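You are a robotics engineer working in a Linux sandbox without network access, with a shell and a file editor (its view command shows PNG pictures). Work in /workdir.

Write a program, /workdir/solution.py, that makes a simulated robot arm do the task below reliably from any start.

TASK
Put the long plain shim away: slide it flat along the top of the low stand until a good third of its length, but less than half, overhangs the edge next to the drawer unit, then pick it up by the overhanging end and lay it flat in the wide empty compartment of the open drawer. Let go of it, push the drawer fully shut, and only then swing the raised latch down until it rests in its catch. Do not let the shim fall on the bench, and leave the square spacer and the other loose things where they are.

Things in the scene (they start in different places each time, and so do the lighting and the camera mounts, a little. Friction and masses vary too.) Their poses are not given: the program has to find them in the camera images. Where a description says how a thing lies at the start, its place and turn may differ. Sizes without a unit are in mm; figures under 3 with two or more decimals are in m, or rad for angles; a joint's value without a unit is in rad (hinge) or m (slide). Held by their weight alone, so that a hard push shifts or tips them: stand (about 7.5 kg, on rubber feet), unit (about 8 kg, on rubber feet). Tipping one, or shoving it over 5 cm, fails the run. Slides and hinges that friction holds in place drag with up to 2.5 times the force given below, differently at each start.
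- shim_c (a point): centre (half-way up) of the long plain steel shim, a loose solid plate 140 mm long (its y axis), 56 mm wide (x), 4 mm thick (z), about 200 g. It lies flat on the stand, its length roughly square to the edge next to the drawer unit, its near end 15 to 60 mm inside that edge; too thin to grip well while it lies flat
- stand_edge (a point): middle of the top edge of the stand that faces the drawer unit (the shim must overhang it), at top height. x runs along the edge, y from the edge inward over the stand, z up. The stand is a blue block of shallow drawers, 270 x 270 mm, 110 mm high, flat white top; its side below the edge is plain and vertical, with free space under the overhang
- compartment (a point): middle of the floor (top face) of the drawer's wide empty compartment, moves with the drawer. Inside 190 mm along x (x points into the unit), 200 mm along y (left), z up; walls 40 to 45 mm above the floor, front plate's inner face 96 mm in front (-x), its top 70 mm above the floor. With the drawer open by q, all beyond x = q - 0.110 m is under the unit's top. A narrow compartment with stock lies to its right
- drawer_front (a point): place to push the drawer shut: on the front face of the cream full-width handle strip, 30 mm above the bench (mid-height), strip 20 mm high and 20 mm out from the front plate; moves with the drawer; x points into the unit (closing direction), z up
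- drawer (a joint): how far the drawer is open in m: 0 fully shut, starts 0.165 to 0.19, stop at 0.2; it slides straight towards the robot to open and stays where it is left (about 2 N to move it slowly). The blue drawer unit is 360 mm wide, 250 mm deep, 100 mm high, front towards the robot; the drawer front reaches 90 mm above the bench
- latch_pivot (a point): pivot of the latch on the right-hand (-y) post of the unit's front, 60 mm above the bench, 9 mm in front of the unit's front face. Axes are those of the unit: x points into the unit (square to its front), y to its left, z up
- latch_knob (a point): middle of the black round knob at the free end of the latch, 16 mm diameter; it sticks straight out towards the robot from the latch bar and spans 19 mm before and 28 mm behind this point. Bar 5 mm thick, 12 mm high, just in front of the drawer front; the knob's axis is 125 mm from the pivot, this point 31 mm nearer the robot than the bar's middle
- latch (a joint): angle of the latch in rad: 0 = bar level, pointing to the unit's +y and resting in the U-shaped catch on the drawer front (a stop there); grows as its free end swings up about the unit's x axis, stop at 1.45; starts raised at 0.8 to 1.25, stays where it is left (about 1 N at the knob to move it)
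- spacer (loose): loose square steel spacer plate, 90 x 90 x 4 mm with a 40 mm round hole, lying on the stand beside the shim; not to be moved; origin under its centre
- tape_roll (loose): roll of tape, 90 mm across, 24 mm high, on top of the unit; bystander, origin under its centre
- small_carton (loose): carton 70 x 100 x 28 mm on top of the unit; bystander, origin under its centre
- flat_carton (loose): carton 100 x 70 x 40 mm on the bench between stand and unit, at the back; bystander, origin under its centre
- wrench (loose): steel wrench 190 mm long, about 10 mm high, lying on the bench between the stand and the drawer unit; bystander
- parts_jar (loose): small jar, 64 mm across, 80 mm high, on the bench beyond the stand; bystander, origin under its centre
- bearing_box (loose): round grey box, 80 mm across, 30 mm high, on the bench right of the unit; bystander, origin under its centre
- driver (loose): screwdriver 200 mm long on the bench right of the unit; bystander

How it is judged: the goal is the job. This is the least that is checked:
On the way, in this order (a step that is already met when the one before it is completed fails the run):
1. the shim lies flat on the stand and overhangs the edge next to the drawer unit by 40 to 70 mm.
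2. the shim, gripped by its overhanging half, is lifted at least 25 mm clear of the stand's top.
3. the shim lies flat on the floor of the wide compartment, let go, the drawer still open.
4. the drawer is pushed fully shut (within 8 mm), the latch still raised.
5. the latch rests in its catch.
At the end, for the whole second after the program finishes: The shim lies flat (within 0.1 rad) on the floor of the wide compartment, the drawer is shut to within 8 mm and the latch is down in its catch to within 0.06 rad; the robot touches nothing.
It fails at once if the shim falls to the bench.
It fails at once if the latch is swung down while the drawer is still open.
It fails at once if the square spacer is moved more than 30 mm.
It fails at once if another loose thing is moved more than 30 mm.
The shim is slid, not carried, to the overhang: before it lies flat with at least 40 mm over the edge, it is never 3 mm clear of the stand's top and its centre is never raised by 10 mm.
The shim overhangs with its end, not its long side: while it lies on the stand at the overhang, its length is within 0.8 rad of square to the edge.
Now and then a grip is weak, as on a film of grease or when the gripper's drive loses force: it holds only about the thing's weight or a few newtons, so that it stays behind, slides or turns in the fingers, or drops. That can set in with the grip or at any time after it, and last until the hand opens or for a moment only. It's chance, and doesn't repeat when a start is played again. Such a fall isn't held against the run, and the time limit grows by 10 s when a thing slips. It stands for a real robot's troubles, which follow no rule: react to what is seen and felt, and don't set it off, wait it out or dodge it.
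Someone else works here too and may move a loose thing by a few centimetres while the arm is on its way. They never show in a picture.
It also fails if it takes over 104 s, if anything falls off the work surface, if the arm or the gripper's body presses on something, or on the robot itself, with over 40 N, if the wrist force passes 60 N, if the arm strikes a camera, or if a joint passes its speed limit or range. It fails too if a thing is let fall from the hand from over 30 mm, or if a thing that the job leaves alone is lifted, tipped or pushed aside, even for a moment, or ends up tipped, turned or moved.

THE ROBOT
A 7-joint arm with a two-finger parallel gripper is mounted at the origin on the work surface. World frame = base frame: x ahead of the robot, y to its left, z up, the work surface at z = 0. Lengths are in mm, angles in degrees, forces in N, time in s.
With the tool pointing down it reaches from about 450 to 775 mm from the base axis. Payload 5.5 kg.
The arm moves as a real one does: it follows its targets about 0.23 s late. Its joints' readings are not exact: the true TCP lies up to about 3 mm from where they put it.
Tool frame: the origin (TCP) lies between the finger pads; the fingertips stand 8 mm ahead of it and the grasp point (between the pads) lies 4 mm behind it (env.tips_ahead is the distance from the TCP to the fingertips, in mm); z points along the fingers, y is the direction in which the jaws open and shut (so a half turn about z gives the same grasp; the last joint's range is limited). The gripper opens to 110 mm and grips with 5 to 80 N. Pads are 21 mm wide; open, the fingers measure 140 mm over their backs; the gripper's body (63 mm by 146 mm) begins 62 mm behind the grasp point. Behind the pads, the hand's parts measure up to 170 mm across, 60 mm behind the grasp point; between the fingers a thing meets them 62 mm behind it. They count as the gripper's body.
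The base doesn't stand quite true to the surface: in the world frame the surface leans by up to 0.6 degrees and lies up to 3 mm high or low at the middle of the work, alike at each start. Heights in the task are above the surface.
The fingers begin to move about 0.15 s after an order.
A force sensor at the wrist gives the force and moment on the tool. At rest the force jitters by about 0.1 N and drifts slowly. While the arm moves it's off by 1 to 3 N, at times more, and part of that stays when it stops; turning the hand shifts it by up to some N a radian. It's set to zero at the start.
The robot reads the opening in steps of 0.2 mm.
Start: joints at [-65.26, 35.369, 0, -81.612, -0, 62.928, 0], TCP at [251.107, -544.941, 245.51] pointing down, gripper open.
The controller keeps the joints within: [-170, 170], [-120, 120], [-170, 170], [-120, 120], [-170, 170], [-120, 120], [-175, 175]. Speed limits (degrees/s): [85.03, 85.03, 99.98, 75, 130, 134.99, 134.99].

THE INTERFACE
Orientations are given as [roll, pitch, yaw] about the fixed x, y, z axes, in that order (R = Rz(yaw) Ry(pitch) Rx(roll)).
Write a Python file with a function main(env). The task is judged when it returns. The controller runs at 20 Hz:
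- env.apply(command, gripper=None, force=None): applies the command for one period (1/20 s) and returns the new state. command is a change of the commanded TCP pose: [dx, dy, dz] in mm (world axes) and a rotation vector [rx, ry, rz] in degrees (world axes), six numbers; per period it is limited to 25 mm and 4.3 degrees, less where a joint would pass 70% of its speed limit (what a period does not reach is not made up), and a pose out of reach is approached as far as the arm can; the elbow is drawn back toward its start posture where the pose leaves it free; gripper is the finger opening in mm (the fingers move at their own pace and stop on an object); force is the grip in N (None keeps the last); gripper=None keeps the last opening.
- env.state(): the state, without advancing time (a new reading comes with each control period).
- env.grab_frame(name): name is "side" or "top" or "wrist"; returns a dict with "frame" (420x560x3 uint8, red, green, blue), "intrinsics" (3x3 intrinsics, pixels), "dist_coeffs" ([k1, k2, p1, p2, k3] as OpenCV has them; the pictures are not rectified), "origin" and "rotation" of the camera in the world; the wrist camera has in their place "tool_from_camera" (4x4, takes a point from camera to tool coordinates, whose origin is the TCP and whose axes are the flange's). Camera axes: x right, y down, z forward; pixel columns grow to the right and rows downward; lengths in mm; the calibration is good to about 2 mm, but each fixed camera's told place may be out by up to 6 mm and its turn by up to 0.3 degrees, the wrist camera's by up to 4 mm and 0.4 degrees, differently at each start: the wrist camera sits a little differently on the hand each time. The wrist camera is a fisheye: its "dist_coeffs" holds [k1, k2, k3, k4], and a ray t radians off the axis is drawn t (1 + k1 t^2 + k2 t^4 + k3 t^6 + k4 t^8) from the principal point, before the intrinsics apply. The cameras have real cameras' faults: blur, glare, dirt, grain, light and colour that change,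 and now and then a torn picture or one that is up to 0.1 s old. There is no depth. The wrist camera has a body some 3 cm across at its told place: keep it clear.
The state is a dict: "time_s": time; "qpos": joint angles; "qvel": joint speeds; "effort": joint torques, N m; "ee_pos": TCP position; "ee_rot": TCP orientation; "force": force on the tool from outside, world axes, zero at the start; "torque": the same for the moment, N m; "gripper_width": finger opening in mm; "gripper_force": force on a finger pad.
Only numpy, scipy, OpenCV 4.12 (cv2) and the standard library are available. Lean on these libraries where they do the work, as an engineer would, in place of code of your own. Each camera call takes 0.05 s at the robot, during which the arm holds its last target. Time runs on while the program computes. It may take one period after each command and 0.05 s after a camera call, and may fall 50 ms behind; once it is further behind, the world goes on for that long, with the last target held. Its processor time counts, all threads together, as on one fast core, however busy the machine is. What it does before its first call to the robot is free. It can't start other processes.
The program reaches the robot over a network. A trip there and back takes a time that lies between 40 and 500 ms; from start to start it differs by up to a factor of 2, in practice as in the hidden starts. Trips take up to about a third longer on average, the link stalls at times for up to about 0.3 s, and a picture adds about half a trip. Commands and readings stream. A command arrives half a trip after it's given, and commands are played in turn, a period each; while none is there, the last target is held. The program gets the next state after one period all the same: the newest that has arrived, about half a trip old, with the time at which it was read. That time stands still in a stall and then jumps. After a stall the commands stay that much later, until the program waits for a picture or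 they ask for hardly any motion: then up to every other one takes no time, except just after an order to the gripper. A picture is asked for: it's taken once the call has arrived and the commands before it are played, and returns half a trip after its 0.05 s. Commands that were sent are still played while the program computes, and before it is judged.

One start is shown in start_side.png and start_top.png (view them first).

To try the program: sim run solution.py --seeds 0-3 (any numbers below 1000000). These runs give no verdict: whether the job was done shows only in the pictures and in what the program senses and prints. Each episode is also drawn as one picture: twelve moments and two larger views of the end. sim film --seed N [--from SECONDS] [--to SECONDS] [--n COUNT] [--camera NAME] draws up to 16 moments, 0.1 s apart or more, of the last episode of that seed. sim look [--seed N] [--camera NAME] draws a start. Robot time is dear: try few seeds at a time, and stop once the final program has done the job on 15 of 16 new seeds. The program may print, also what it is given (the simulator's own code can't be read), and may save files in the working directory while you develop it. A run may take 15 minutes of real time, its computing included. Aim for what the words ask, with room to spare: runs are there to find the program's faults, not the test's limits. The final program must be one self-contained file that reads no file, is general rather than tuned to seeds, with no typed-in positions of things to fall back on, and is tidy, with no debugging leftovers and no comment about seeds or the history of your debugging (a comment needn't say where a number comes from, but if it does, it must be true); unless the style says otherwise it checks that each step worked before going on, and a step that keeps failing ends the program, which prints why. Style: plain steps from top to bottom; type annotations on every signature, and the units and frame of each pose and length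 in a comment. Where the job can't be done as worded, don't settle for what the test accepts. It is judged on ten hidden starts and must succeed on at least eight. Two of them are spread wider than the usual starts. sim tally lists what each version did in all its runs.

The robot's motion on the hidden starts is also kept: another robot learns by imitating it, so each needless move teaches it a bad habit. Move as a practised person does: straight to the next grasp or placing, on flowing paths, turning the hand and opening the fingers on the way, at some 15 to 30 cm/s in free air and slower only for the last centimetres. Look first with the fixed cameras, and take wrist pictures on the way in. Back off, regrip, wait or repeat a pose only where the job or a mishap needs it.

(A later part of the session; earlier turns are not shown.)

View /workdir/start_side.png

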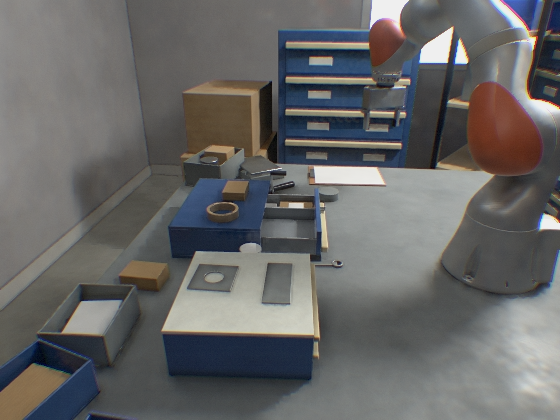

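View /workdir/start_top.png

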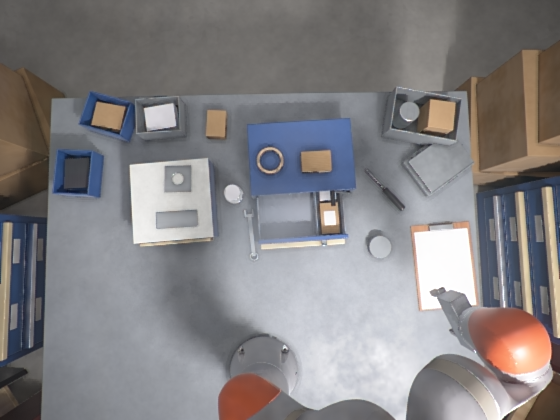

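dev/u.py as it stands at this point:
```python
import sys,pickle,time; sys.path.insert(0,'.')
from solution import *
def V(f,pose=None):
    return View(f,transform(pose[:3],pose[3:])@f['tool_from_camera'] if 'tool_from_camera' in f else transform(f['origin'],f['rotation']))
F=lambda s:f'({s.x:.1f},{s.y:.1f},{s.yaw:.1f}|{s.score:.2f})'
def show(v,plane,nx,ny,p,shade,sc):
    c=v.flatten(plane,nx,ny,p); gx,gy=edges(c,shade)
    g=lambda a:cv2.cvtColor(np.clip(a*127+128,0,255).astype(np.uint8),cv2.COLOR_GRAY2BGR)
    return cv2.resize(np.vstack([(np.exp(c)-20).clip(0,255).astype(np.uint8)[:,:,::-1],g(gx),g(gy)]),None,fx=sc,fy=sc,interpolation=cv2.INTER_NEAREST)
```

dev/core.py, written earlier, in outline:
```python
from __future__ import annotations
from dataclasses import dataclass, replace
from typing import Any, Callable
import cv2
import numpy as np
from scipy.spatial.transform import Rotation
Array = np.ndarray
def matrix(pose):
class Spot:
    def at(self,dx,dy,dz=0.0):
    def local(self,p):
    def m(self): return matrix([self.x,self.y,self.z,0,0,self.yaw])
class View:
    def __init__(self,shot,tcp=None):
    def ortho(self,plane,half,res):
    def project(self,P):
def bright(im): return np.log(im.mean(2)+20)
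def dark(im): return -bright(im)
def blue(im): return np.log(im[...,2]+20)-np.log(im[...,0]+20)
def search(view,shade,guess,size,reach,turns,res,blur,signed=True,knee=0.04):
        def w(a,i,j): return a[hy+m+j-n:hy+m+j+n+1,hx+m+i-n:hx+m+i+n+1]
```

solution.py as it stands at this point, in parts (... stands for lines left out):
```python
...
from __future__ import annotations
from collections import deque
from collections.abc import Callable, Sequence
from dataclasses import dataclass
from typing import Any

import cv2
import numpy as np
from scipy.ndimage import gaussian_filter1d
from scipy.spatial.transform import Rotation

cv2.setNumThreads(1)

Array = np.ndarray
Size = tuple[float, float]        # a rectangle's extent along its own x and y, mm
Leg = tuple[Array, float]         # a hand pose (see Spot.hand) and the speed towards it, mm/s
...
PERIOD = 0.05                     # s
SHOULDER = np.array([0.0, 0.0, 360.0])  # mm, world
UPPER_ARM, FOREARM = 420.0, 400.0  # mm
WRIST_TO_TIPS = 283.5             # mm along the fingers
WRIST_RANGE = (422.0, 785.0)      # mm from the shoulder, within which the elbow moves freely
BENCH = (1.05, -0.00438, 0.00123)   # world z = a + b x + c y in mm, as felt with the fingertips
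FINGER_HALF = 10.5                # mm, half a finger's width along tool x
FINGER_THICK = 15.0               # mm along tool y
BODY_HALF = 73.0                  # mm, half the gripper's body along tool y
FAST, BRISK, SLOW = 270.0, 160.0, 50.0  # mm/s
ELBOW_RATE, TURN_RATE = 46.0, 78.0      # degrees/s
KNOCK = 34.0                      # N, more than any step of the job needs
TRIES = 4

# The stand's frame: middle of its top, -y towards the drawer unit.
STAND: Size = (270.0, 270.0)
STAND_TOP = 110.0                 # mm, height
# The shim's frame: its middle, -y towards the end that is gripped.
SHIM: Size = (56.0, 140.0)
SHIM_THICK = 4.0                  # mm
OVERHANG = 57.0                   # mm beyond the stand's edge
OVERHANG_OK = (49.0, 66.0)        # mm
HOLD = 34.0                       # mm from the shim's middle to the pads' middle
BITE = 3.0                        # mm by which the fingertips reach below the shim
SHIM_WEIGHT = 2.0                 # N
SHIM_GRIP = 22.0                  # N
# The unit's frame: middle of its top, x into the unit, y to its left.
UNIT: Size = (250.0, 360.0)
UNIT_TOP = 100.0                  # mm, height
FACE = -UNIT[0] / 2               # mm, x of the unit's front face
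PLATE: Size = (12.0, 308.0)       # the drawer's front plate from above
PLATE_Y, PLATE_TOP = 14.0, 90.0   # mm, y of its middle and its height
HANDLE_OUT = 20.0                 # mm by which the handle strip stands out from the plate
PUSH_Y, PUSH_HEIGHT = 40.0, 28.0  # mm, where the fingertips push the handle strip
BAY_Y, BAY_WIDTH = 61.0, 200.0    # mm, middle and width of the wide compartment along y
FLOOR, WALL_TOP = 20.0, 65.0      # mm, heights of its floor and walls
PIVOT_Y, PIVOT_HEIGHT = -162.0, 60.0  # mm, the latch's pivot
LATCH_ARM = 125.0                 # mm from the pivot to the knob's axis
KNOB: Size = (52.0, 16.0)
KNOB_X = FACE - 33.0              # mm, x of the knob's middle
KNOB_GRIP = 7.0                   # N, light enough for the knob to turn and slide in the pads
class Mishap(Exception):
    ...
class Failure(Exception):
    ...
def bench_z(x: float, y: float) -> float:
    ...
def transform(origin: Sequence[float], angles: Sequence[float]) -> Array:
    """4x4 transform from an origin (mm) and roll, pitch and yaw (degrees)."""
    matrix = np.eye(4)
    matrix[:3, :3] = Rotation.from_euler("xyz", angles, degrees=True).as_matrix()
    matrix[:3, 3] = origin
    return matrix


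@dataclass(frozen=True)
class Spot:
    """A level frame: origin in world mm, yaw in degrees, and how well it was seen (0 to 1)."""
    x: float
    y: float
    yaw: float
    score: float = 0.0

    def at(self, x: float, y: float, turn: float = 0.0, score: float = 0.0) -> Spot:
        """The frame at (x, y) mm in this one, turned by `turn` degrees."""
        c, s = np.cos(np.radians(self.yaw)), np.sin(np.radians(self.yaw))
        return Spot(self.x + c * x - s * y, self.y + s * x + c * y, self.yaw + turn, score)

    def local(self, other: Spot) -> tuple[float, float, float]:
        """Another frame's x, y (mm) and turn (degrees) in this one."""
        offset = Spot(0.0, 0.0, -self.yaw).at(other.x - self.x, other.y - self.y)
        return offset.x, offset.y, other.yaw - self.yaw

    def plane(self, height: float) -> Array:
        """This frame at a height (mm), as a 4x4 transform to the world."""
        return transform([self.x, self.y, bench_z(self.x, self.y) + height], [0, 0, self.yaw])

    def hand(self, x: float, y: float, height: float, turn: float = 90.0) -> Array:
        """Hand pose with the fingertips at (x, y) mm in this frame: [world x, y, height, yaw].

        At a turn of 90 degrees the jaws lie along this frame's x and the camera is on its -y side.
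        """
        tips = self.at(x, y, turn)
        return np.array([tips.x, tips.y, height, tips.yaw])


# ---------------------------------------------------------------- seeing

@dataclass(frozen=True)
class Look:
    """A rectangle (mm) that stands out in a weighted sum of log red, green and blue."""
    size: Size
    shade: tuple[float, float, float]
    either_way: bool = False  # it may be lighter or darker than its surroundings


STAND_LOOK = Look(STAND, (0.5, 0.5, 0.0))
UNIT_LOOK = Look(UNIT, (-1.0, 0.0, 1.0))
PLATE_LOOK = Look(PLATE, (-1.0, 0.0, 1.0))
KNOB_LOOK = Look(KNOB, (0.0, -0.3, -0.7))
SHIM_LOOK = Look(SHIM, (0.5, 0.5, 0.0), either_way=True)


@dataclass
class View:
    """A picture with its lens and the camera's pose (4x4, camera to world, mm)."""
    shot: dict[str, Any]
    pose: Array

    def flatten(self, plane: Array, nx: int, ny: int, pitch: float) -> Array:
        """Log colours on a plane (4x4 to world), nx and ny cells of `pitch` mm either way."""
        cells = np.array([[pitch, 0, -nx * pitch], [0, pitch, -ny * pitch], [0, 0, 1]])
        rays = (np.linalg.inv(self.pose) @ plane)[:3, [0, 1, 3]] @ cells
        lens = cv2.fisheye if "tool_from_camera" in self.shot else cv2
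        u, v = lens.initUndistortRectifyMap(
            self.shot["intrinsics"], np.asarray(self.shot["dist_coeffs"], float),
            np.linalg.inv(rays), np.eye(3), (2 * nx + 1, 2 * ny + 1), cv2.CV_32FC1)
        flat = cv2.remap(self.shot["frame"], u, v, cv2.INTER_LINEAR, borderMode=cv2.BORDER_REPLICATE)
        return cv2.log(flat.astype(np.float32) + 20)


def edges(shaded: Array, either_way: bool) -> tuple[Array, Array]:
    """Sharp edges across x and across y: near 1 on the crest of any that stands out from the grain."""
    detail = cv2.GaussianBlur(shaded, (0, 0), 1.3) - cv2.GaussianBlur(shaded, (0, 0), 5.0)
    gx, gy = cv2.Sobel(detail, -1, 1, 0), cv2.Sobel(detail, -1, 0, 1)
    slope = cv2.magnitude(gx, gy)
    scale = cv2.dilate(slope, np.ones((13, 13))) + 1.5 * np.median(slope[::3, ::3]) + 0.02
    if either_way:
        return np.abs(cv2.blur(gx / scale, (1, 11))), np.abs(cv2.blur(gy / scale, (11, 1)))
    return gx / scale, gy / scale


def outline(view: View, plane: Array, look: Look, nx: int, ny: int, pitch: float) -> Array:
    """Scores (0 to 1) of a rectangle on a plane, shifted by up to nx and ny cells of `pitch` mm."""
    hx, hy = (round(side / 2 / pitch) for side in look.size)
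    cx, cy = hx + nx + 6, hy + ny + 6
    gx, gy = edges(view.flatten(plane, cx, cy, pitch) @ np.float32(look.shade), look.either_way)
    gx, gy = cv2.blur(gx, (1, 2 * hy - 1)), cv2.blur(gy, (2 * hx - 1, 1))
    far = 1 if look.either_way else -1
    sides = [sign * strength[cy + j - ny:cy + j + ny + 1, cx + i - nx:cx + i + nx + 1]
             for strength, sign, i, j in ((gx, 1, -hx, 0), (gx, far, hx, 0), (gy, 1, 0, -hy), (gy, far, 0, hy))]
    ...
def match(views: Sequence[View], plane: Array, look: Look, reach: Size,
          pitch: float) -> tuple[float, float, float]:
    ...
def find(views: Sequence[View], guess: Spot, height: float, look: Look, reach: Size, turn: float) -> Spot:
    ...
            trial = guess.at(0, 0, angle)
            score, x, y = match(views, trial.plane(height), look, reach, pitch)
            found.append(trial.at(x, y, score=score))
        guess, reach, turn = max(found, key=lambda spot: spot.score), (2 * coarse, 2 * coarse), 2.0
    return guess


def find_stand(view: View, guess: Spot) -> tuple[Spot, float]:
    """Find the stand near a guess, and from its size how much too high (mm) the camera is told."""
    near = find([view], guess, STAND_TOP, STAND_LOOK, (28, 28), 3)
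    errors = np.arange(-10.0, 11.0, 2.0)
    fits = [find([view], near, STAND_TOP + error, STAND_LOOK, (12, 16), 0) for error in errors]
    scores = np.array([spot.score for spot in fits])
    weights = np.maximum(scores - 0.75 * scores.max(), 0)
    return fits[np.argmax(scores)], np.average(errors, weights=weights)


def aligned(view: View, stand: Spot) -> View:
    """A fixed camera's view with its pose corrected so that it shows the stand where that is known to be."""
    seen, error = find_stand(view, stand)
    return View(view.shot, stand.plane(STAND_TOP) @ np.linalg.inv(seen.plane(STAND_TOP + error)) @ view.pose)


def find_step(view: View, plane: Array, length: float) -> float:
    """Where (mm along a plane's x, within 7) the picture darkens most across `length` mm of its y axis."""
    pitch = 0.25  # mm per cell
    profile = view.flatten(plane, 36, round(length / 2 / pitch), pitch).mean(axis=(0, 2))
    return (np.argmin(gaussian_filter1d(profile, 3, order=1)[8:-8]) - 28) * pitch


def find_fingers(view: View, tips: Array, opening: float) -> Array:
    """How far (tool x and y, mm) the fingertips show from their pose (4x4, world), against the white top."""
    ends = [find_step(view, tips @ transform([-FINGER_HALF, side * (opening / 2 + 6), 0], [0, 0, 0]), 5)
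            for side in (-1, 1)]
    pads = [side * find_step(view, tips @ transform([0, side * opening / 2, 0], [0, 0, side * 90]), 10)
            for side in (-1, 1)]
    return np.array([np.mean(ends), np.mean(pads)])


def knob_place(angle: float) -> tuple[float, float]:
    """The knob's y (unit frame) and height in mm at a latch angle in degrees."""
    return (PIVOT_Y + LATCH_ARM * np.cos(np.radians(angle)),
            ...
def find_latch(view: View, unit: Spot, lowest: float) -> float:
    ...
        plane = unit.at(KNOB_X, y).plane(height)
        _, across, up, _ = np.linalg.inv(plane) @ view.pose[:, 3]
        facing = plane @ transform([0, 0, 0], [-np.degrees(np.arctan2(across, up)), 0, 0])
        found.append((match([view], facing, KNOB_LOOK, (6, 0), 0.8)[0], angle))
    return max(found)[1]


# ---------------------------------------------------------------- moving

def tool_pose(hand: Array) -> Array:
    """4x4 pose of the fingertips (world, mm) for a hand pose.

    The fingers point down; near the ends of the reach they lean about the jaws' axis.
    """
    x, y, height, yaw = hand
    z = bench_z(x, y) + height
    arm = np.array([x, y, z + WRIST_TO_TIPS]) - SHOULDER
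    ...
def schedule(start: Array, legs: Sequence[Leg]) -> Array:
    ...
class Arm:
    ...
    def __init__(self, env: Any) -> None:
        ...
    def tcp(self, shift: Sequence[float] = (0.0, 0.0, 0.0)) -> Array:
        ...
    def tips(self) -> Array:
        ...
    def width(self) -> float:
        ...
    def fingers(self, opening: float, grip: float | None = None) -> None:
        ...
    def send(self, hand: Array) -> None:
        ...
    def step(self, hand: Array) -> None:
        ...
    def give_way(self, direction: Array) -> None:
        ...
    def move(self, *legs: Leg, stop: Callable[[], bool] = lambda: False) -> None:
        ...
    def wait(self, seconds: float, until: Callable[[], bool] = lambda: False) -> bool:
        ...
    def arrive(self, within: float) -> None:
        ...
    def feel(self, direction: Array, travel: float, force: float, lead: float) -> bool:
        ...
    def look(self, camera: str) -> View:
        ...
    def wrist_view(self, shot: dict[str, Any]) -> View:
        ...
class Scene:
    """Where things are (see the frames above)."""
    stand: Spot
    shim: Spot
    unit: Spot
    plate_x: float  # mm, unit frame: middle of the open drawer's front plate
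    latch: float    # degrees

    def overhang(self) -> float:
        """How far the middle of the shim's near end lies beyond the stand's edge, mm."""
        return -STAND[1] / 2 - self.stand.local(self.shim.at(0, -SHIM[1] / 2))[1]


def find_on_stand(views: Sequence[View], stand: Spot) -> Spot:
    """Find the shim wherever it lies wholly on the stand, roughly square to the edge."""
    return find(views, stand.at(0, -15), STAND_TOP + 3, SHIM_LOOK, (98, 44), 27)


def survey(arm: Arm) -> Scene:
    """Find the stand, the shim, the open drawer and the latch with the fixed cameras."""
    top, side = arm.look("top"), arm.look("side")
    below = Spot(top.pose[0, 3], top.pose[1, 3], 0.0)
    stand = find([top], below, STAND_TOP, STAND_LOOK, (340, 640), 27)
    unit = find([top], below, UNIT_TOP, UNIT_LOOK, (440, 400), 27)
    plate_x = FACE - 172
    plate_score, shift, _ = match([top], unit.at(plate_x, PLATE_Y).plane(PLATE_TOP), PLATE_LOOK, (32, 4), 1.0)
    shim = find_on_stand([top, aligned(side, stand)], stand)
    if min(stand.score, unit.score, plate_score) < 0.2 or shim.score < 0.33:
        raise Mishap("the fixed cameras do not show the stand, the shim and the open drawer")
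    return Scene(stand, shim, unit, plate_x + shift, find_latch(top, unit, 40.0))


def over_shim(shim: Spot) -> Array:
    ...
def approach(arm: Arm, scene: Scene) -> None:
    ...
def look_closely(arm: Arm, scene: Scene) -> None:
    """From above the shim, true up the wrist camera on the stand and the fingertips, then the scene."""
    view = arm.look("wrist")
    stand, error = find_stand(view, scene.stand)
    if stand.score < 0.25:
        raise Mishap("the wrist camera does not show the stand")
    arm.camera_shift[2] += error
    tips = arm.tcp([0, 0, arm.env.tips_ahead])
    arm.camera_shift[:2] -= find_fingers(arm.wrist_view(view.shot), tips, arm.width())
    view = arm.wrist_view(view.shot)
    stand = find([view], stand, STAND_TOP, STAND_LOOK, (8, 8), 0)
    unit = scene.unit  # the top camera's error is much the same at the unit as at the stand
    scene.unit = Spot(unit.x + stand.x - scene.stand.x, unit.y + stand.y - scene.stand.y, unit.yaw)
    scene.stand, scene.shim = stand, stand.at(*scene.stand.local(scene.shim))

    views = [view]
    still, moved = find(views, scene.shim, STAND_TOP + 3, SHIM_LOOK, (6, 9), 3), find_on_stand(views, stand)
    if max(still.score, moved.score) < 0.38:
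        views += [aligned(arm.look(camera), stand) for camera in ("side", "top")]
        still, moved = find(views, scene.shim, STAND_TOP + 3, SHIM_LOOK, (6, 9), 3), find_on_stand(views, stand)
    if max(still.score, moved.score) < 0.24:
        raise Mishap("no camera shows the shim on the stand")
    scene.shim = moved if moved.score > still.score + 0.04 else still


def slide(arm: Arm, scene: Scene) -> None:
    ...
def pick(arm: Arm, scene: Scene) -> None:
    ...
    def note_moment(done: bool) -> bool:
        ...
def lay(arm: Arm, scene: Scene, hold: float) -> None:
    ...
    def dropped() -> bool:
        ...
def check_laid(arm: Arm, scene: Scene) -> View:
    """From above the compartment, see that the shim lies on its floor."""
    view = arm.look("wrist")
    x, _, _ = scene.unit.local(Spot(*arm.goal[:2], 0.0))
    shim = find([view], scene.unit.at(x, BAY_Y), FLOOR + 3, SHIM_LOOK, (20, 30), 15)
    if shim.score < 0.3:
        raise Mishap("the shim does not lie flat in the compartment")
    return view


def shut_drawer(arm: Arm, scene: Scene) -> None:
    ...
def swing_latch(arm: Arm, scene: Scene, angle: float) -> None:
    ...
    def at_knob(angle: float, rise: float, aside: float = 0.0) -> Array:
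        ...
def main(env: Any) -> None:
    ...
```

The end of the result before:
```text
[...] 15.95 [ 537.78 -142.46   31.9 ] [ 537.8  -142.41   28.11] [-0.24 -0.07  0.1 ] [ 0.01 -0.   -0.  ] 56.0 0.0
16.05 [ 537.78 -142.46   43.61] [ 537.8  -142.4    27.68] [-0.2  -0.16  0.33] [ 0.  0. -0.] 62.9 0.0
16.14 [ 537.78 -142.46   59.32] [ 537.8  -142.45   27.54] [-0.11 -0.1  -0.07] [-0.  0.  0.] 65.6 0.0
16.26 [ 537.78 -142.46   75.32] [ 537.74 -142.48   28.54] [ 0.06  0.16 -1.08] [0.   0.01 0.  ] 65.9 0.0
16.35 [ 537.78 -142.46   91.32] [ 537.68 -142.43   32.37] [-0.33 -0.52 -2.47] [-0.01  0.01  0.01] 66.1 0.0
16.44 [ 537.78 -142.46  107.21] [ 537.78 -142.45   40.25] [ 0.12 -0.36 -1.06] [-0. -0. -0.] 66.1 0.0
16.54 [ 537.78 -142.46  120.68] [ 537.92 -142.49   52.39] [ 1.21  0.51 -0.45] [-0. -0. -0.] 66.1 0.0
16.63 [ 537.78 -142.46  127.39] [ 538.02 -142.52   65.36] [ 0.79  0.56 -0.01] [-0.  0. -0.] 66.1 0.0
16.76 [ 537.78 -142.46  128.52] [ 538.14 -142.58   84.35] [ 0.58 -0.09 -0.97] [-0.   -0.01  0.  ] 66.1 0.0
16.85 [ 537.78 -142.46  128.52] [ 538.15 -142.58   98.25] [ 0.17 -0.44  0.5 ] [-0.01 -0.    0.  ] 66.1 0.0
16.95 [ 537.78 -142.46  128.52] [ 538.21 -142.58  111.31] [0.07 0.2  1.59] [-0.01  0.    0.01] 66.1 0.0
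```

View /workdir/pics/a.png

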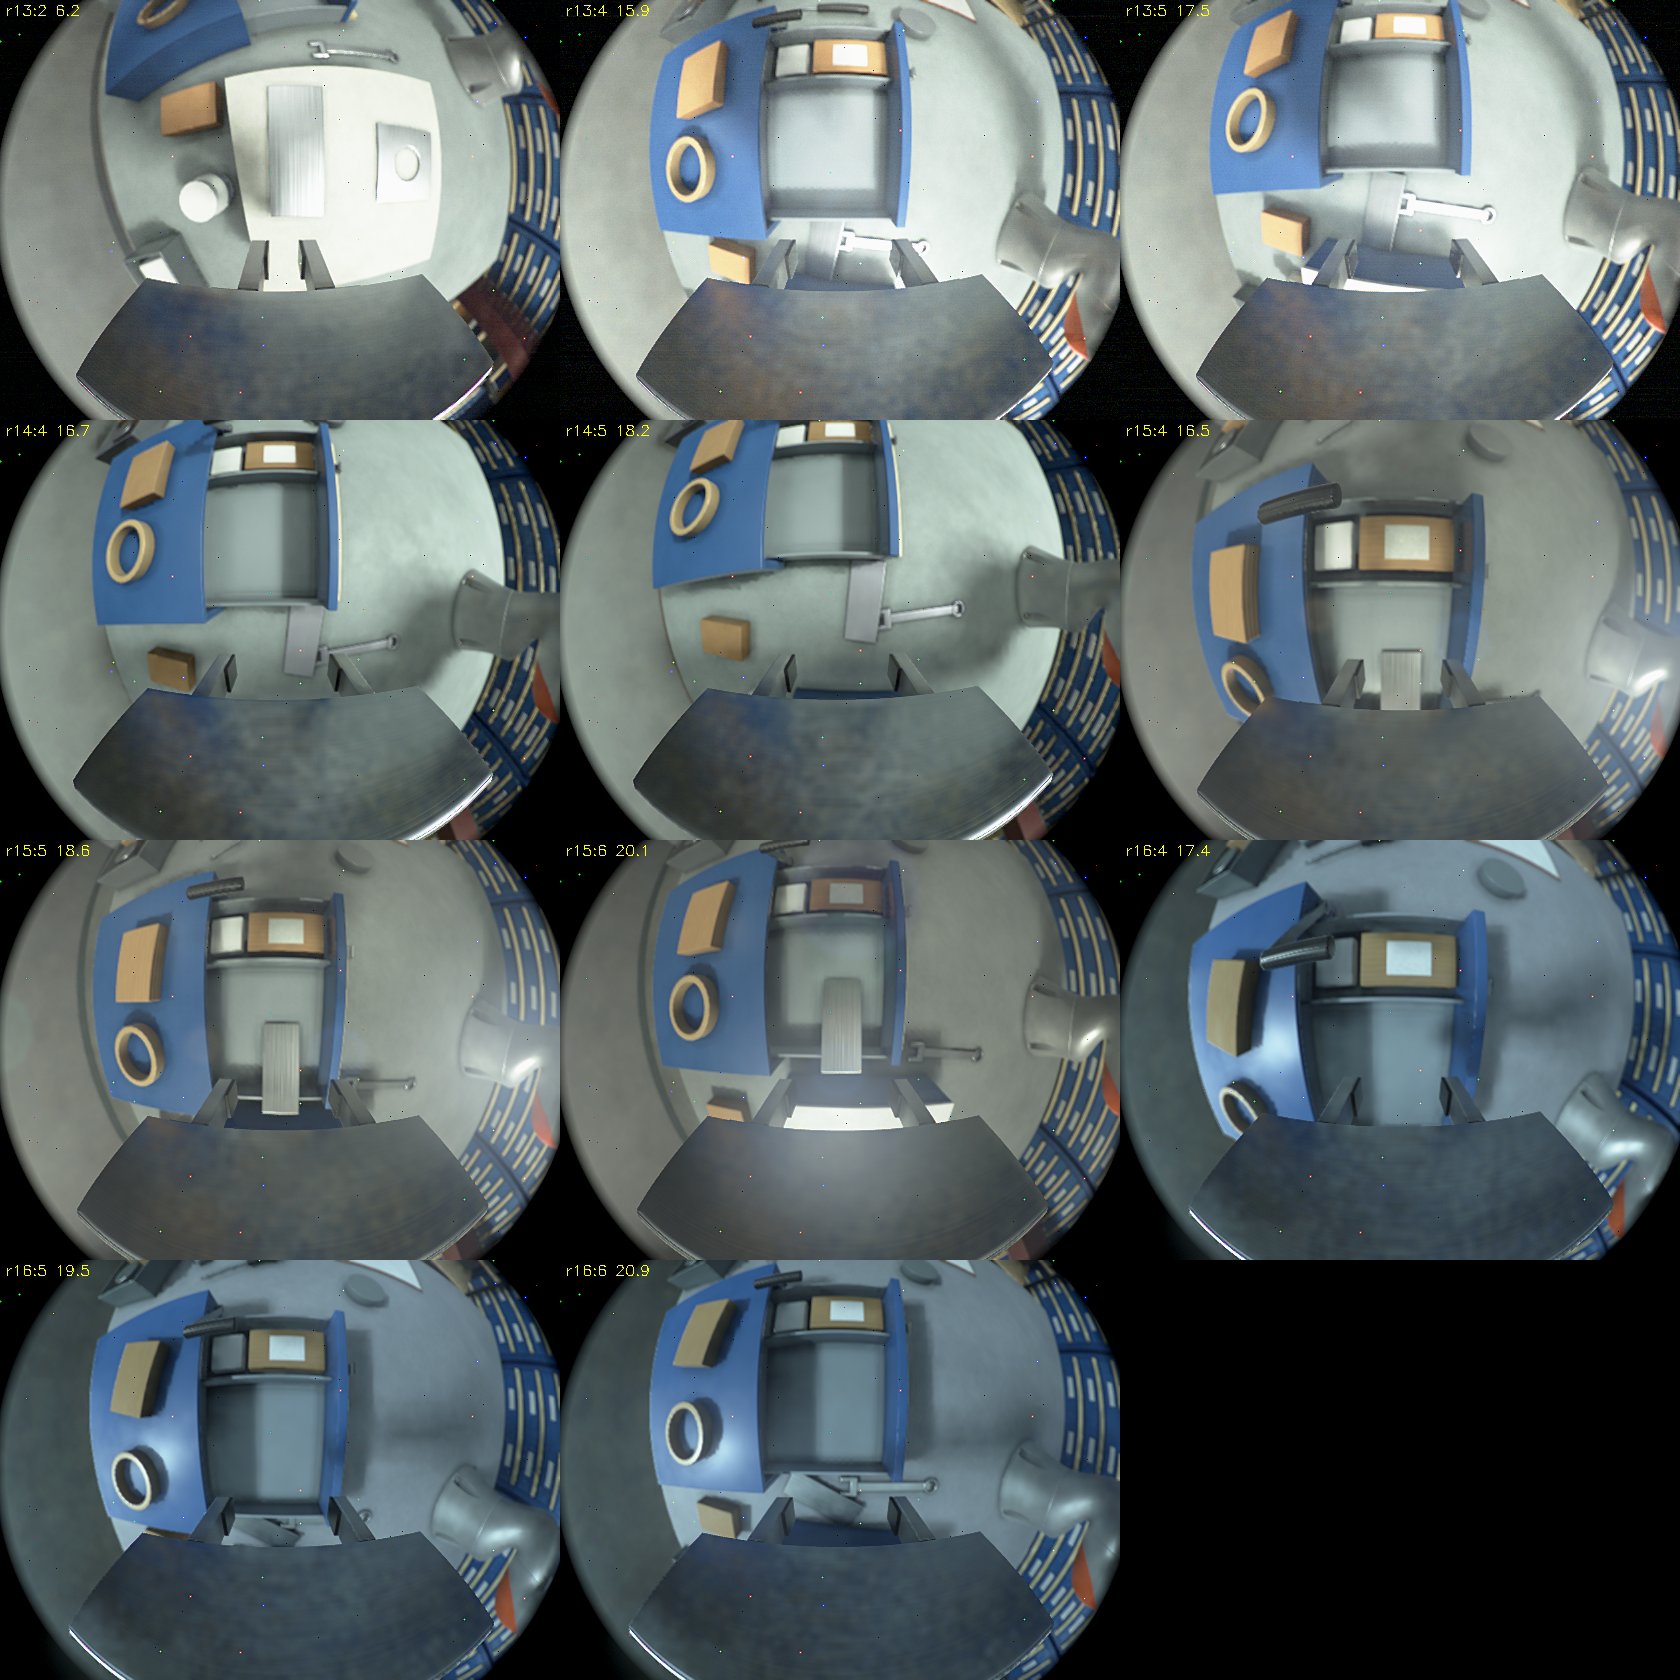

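```bash
cd /workdir; grep -v '#DBG' dev/work.py > solution.py; cat > dev/t9.py <<'E'
from u import *
out=[]
for r in (13,5,3,7):
    L,S=pickle.load(open(f'data/r{r}.pkl','rb')); top,side=V(S[0][2]),V(S[1][2])
    st=find([top],Spot(560,280,0),110,STAND_LOOK,(260,260),27)
    near=find([side],st,110,STAND_LOOK,(28,28),3)
    print(r,F(st),F(near),[ (e,F(find([side],near,110+e,STAND_LOOK,(12,16),0))) for e in range(-10,11,4)])
    im=show(aligned(side,st),st.plane(110),128,128,1.25,None,1) if 0 else None
    c=aligned(side,st).flatten(st.plane(110),200,200,.8); im=(np.exp(c)-20).clip(0,255).astype(np.uint8)[:,:,::-1].copy(); cv2.rectangle(im,(31,31),(369,369),(0,0,255))
    c=top.flatten(st.plane(110),200,200,.8); i2=(np.exp(c)-20).clip(0,255).astype(np.uint8)[:,:,::-1].copy(); cv2.rectangle(i2,(31,31),(369,369),(0,0,255))
    out.append(np.vstack([im,i2]))
cv2.imwrite('pics/a.png',np.hstack(out))
E
python dev/t9.py
```

View /workdir/pics/a.png

```text
13 (558.7,243.9,-7.0|0.66) (551.4,250.1,-7.0|0.36) [(-10, '(553.0,241.3,-6.5|0.36)'), (-6, '(552.4,245.7,-6.5|0.41)'), (-2, '(552.3,247.2,-7.0|0.38)'), (2, '(551.9,254.0,-7.0|0.32)'), (6, '(547.1,260.0,-6.0|0.34)'), (10, '(543.9,267.2,-6.0|0.46)')]
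5 (591.1,245.8,-5.5|0.61) (592.5,260.3,-5.5|0.44) [(-10, '(594.0,247.8,-5.0|0.24)'), (-6, '(593.3,253.2,-5.5|0.37)'), (-2, '(592.2,257.3,-5.5|0.45)'), (2, '(591.1,259.1,-5.5|0.47)'), (6, '(591.1,264.4,-5.5|0.45)'), (10, '(586.4,270.4,-5.5|0.36)')]
3 (502.0,400.5,-3.0|0.36) (499.2,405.6,-3.0|0.21) [(-10, '(488.5,397.6,-2.5|0.19)'), (-6, '(502.5,401.2,-3.0|0.20)'), (-2, '(500.2,404.0,-3.5|0.20)'), (2, '(500.4,408.0,-3.0|0.20)'), (6, '(498.0,409.7,-3.0|0.30)'), (10, '(494.5,415.1,-2.5|0.48)')]
7 (607.5,314.6,4.0|0.36) (594.4,329.7,5.0|0.44) [(-10, '(600.5,320.7,4.0|0.32)'), (-6, '(600.1,322.0,3.5|0.35)'), (-2, '(594.6,326.9,5.5|0.35)'), (2, '(594.2,332.4,4.5|0.55)'), (6, '(593.7,337.6,4.5|0.69)'), (10, '(593.2,343.1,4.5|0.63)')]
```

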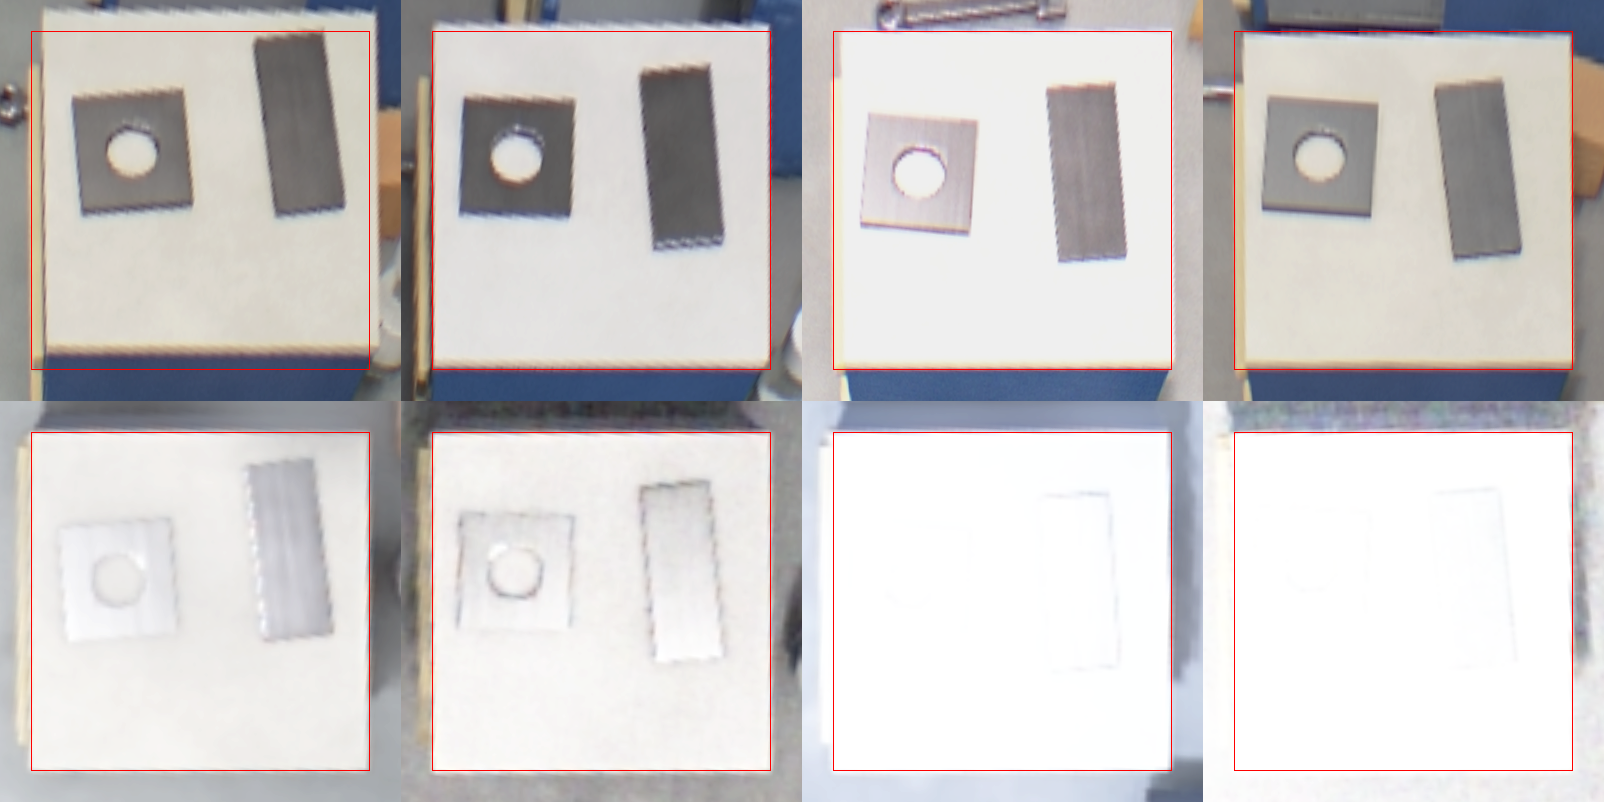

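```bash
cd /workdir; python - <<'E'
s=open('dev/work.py').read()
def rep(a,b):
    global s
    assert s.count(a)==1,(a,s.count(a)); s=s.replace(a,b)
a=s.index('def find_stand('); b=s.index('def find_step(')
s=s[:a]+'''def aligned(view: View, stand: Spot) -> View:
    """A fixed camera's view, shifted so that it shows the stand where that is known to be."""
    _, x, y = match([view], stand.plane(STAND_TOP), STAND_LOOK, (27, 27), 3.0)
    return View(view.shot, stand.plane(0) @ np.linalg.inv(stand.at(x, y).plane(0)) @ view.pose)


def find_on_stand(views: Sequence[View], stand: Spot) -> Spot:
    """Find the shim wherever it lies wholly on the stand, roughly square to the edge."""
    return find(views, stand.at(0, -15), STAND_TOP + SHIM_FACE, SHIM_LOOK, (98, 44), 27)


def height_error(view: View, stand: Spot) -> float:
    """How much too high (mm) the wrist camera is told, judged by the size at which it shows the stand."""
    errors = np.arange(-8.0, 9.0)
    scores = np.array([match([view], stand.plane(STAND_TOP + error), STAND_LOOK, (8, 8), 1.25)[0]
                       for error in errors])
    return np.average(errors, weights=np.maximum(scores - 0.75 * scores.max(), 0))


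'''+s[b:]
a=s.index('def find_on_stand(',s.index('def overhang')); b=s.index('def survey(')
s=s[:a]+s[b:]
s=s.replace("STAND_TOP + 3,","STAND_TOP + SHIM_FACE,").replace("FLOOR + 3,","FLOOR + SHIM_FACE,")
rep("SHIM_THICK = 4.0                  # mm\n","SHIM_FACE = 3.0                   # mm above what it lies on, where its outline shows\n")
rep("OVERHANG_OK = (49.0, 66.0)        # mm\n","")
rep("    stand, error = find_stand(view, scene.stand)\n    if stand.score < 0.25:","    stand = find([view], scene.stand, STAND_TOP, STAND_LOOK, (28, 28), 3)\n    if stand.score < 0.15:")
rep("arm.camera_shift[2] += error","arm.camera_shift[2] += height_error(view, stand)")
rep('''

# ---------------------------------------------------------------- moving
''','''

@dataclass(frozen=True)
class Lie:
    """How a fallen shim lies: its middle, the height there (mm), and the rise towards its +y end (degrees)."""
    spot: Spot
    height: float
    tilt: float

    def plane(self) -> Array:
        """The shim's frame as a 4x4 transform to the world."""
        return self.spot.plane(self.height) @ transform([0, 0, 0], [self.tilt, 0, 0])

    def fitted(self, views: Sequence[View], reach: Size, pitch: float) -> Lie:
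        """The best fit within `reach` mm in this lie's own plane."""
        score, x, y = match(views, self.plane(), SHIM_LOOK, reach, pitch)
        tilt = np.radians(self.tilt)
        return Lie(self.spot.at(x, y * np.cos(tilt), score=score), self.height + y * np.sin(tilt), self.tilt)


def find_fallen(views: Sequence[View], near: Spot) -> Lie:
    """Find the shim within some 120 mm of a place, turned any way, flat or leaning on something."""
    reach, rough = 120.0, []
    for turn in range(-55, 125, 5):
        spot = near.at(0, 0, turn)
        for base in (0.0, FLOOR, STAND_TOP):
            rough.append(Lie(spot, base + SHIM_FACE, 0.0).fitted(views, (reach, reach), 2.5))
        for tilt in (-50, -38, -26, -14, 14, 26, 38, 50):
            rise = abs(np.sin(np.radians(tilt)))
            strips = round(reach * rise / 9)
            for y in np.linspace(-reach, reach, 2 * strips + 1)[1::2]:
                lie = Lie(spot.at(0, y), FLOOR / 2 + SHIM_FACE + SHIM[1] / 2 * rise, tilt)
                rough.append(lie.fitted(views, (reach, reach / strips + 8), 2.5))

    def polished(lie: Lie) -> Lie:
        def varied(change: Array) -> Lie:
            spot = lie.spot.at(0, 0, change[0])
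            return Lie(spot, lie.height + change[1], lie.tilt + change[2]).fitted(views, (7, 7), 1.25)

        options = {"initial_simplex": np.vstack([np.zeros(3), np.diag([2.0, 8.0, 6.0])]), "maxfev": 50}
        return varied(minimize(lambda c: -varied(c).spot.score, np.zeros(3), method="Nelder-Mead", options=options).x)

    rough.sort(key=lambda lie: -lie.spot.score)
    return max(map(polished, rough[:12]), key=lambda lie: lie.spot.score)


# ---------------------------------------------------------------- moving
''')
rep("from scipy.spatial","from scipy.optimize import minimize\nfrom scipy.spatial")
open('dev/work.py','w').write(s)
E
grep -v '#DBG' dev/work.py > solution.py
cat > dev/t10.py <<'E'
from u import *
from core import View as _v
out=[]
for r,ids,sh,near in ((13,(4,5),[-2.2,.9,1.4],Spot(547,-30,2.5)),(14,(4,5),[1.1,-.1,-2.5],Spot(533,45,-4)),(15,(5,6),[-2.5,0,.8],Spot(605,40,-5)),(16,(5,6),[0,-1.4,1.1],Spot(530,30,4)),(13,(4,5),[-2.2,.9,1.4],Spot(547,-150,2.5))):
    L,S=pickle.load(open(f'data/r{r}.pkl','rb'))
    vs=[View(S[i][2],transform(S[i][3][:3],S[i][3][3:])@transform(sh,[0,0,0])@S[i][2]['tool_from_camera']) for i in ids]
    t=time.process_time(); lie=find_fallen(vs,near); print(r,F(lie.spot),round(lie.height,1),round(lie.tilt,1),time.process_time()-t)
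    col=[]
    for v in vs:
        im=(np.exp(v.flatten(lie.plane(),160,220,.6))-20).clip(0,255).astype(np.uint8)[:,:,::-1].copy(); cv2.rectangle(im,(160-47,220-117),(160+47,220+117),(0,0,255)); col.append(im)
    out.append(np.vstack(col))
cv2.imwrite('pics/a.png',np.hstack(out))
for r in (13,5,3,7,10,1,9,11):
    L,S=pickle.load(open(f'data/r{r}.pkl','rb')); top,side,w=V(S[0][2]),V(S[1][2]),V(S[2][2],S[2][3])
    st=find([top],Spot(560,280,0),110,STAND_LOOK,(260,260),27); a=find_on_stand([top,aligned(side,st)],st)
    sw=find([w],st,110,STAND_LOOK,(28,28),3); e=height_error(w,sw); w.pose[2,3]-=e; s2=find([w],sw,110,STAND_LOOK,(8,8),0); b=find_on_stand([w],s2)
    print(r,np.round(st.local(a)),round(a.score,2),np.round(s2.local(b)),round(b.score,2),round(sw.score,2),round(e,1),round(s2.score,2))
E
python dev/t10.py
```

View /workdir/pics/a.png

```text
13 (563.1,25.3,-7.9|0.38) 35.9 -10.1 3.407941605
14 (525.2,42.0,-9.3|0.53) 11.0 2.2 3.346117435
15 (601.0,6.6,-5.7|0.61) 55.5 20.0 3.303376321
16 (557.0,-65.5,91.8|0.39) 112.5 -1.6 3.2388118729999995
13 (545.2,-252.7,93.8|0.33) 114.6 -4.3 3.5326748279999975
13 [ 68. -42.  -6.] 0.42 [ 70. -42.  -7.] 0.39 0.5 1.7 0.6
5 [ 62. -24.  -5.] 0.46 [ 64. -25.  -4.] 0.51 0.65 0.7 0.68
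3 [ 67. -19.  -4.] 0.38 [ 64. -17.  -4.] 0.6 0.63 -1.3 0.69
7 [ 61. -21.  -6.] 0.37 [ 58. -21.  -6.] 0.46 0.56 1.6 0.68
10 [-57. -22.   2.] 0.44 [-58. -20.   2.] 0.6 0.5 1.9 0.61
1 [-62. -44.  -0.] 0.41 [-60. -42.   0.] 0.56 0.5 1.9 0.59
9 [ 60. -37.  -3.] 0.48 [ 61. -35.  -3.] 0.48 0.56 1.8 0.69
11 [-58. -30.   0.] 0.37 [-59. -25.  -2.] 0.39 0.51 -1.5 0.59
```

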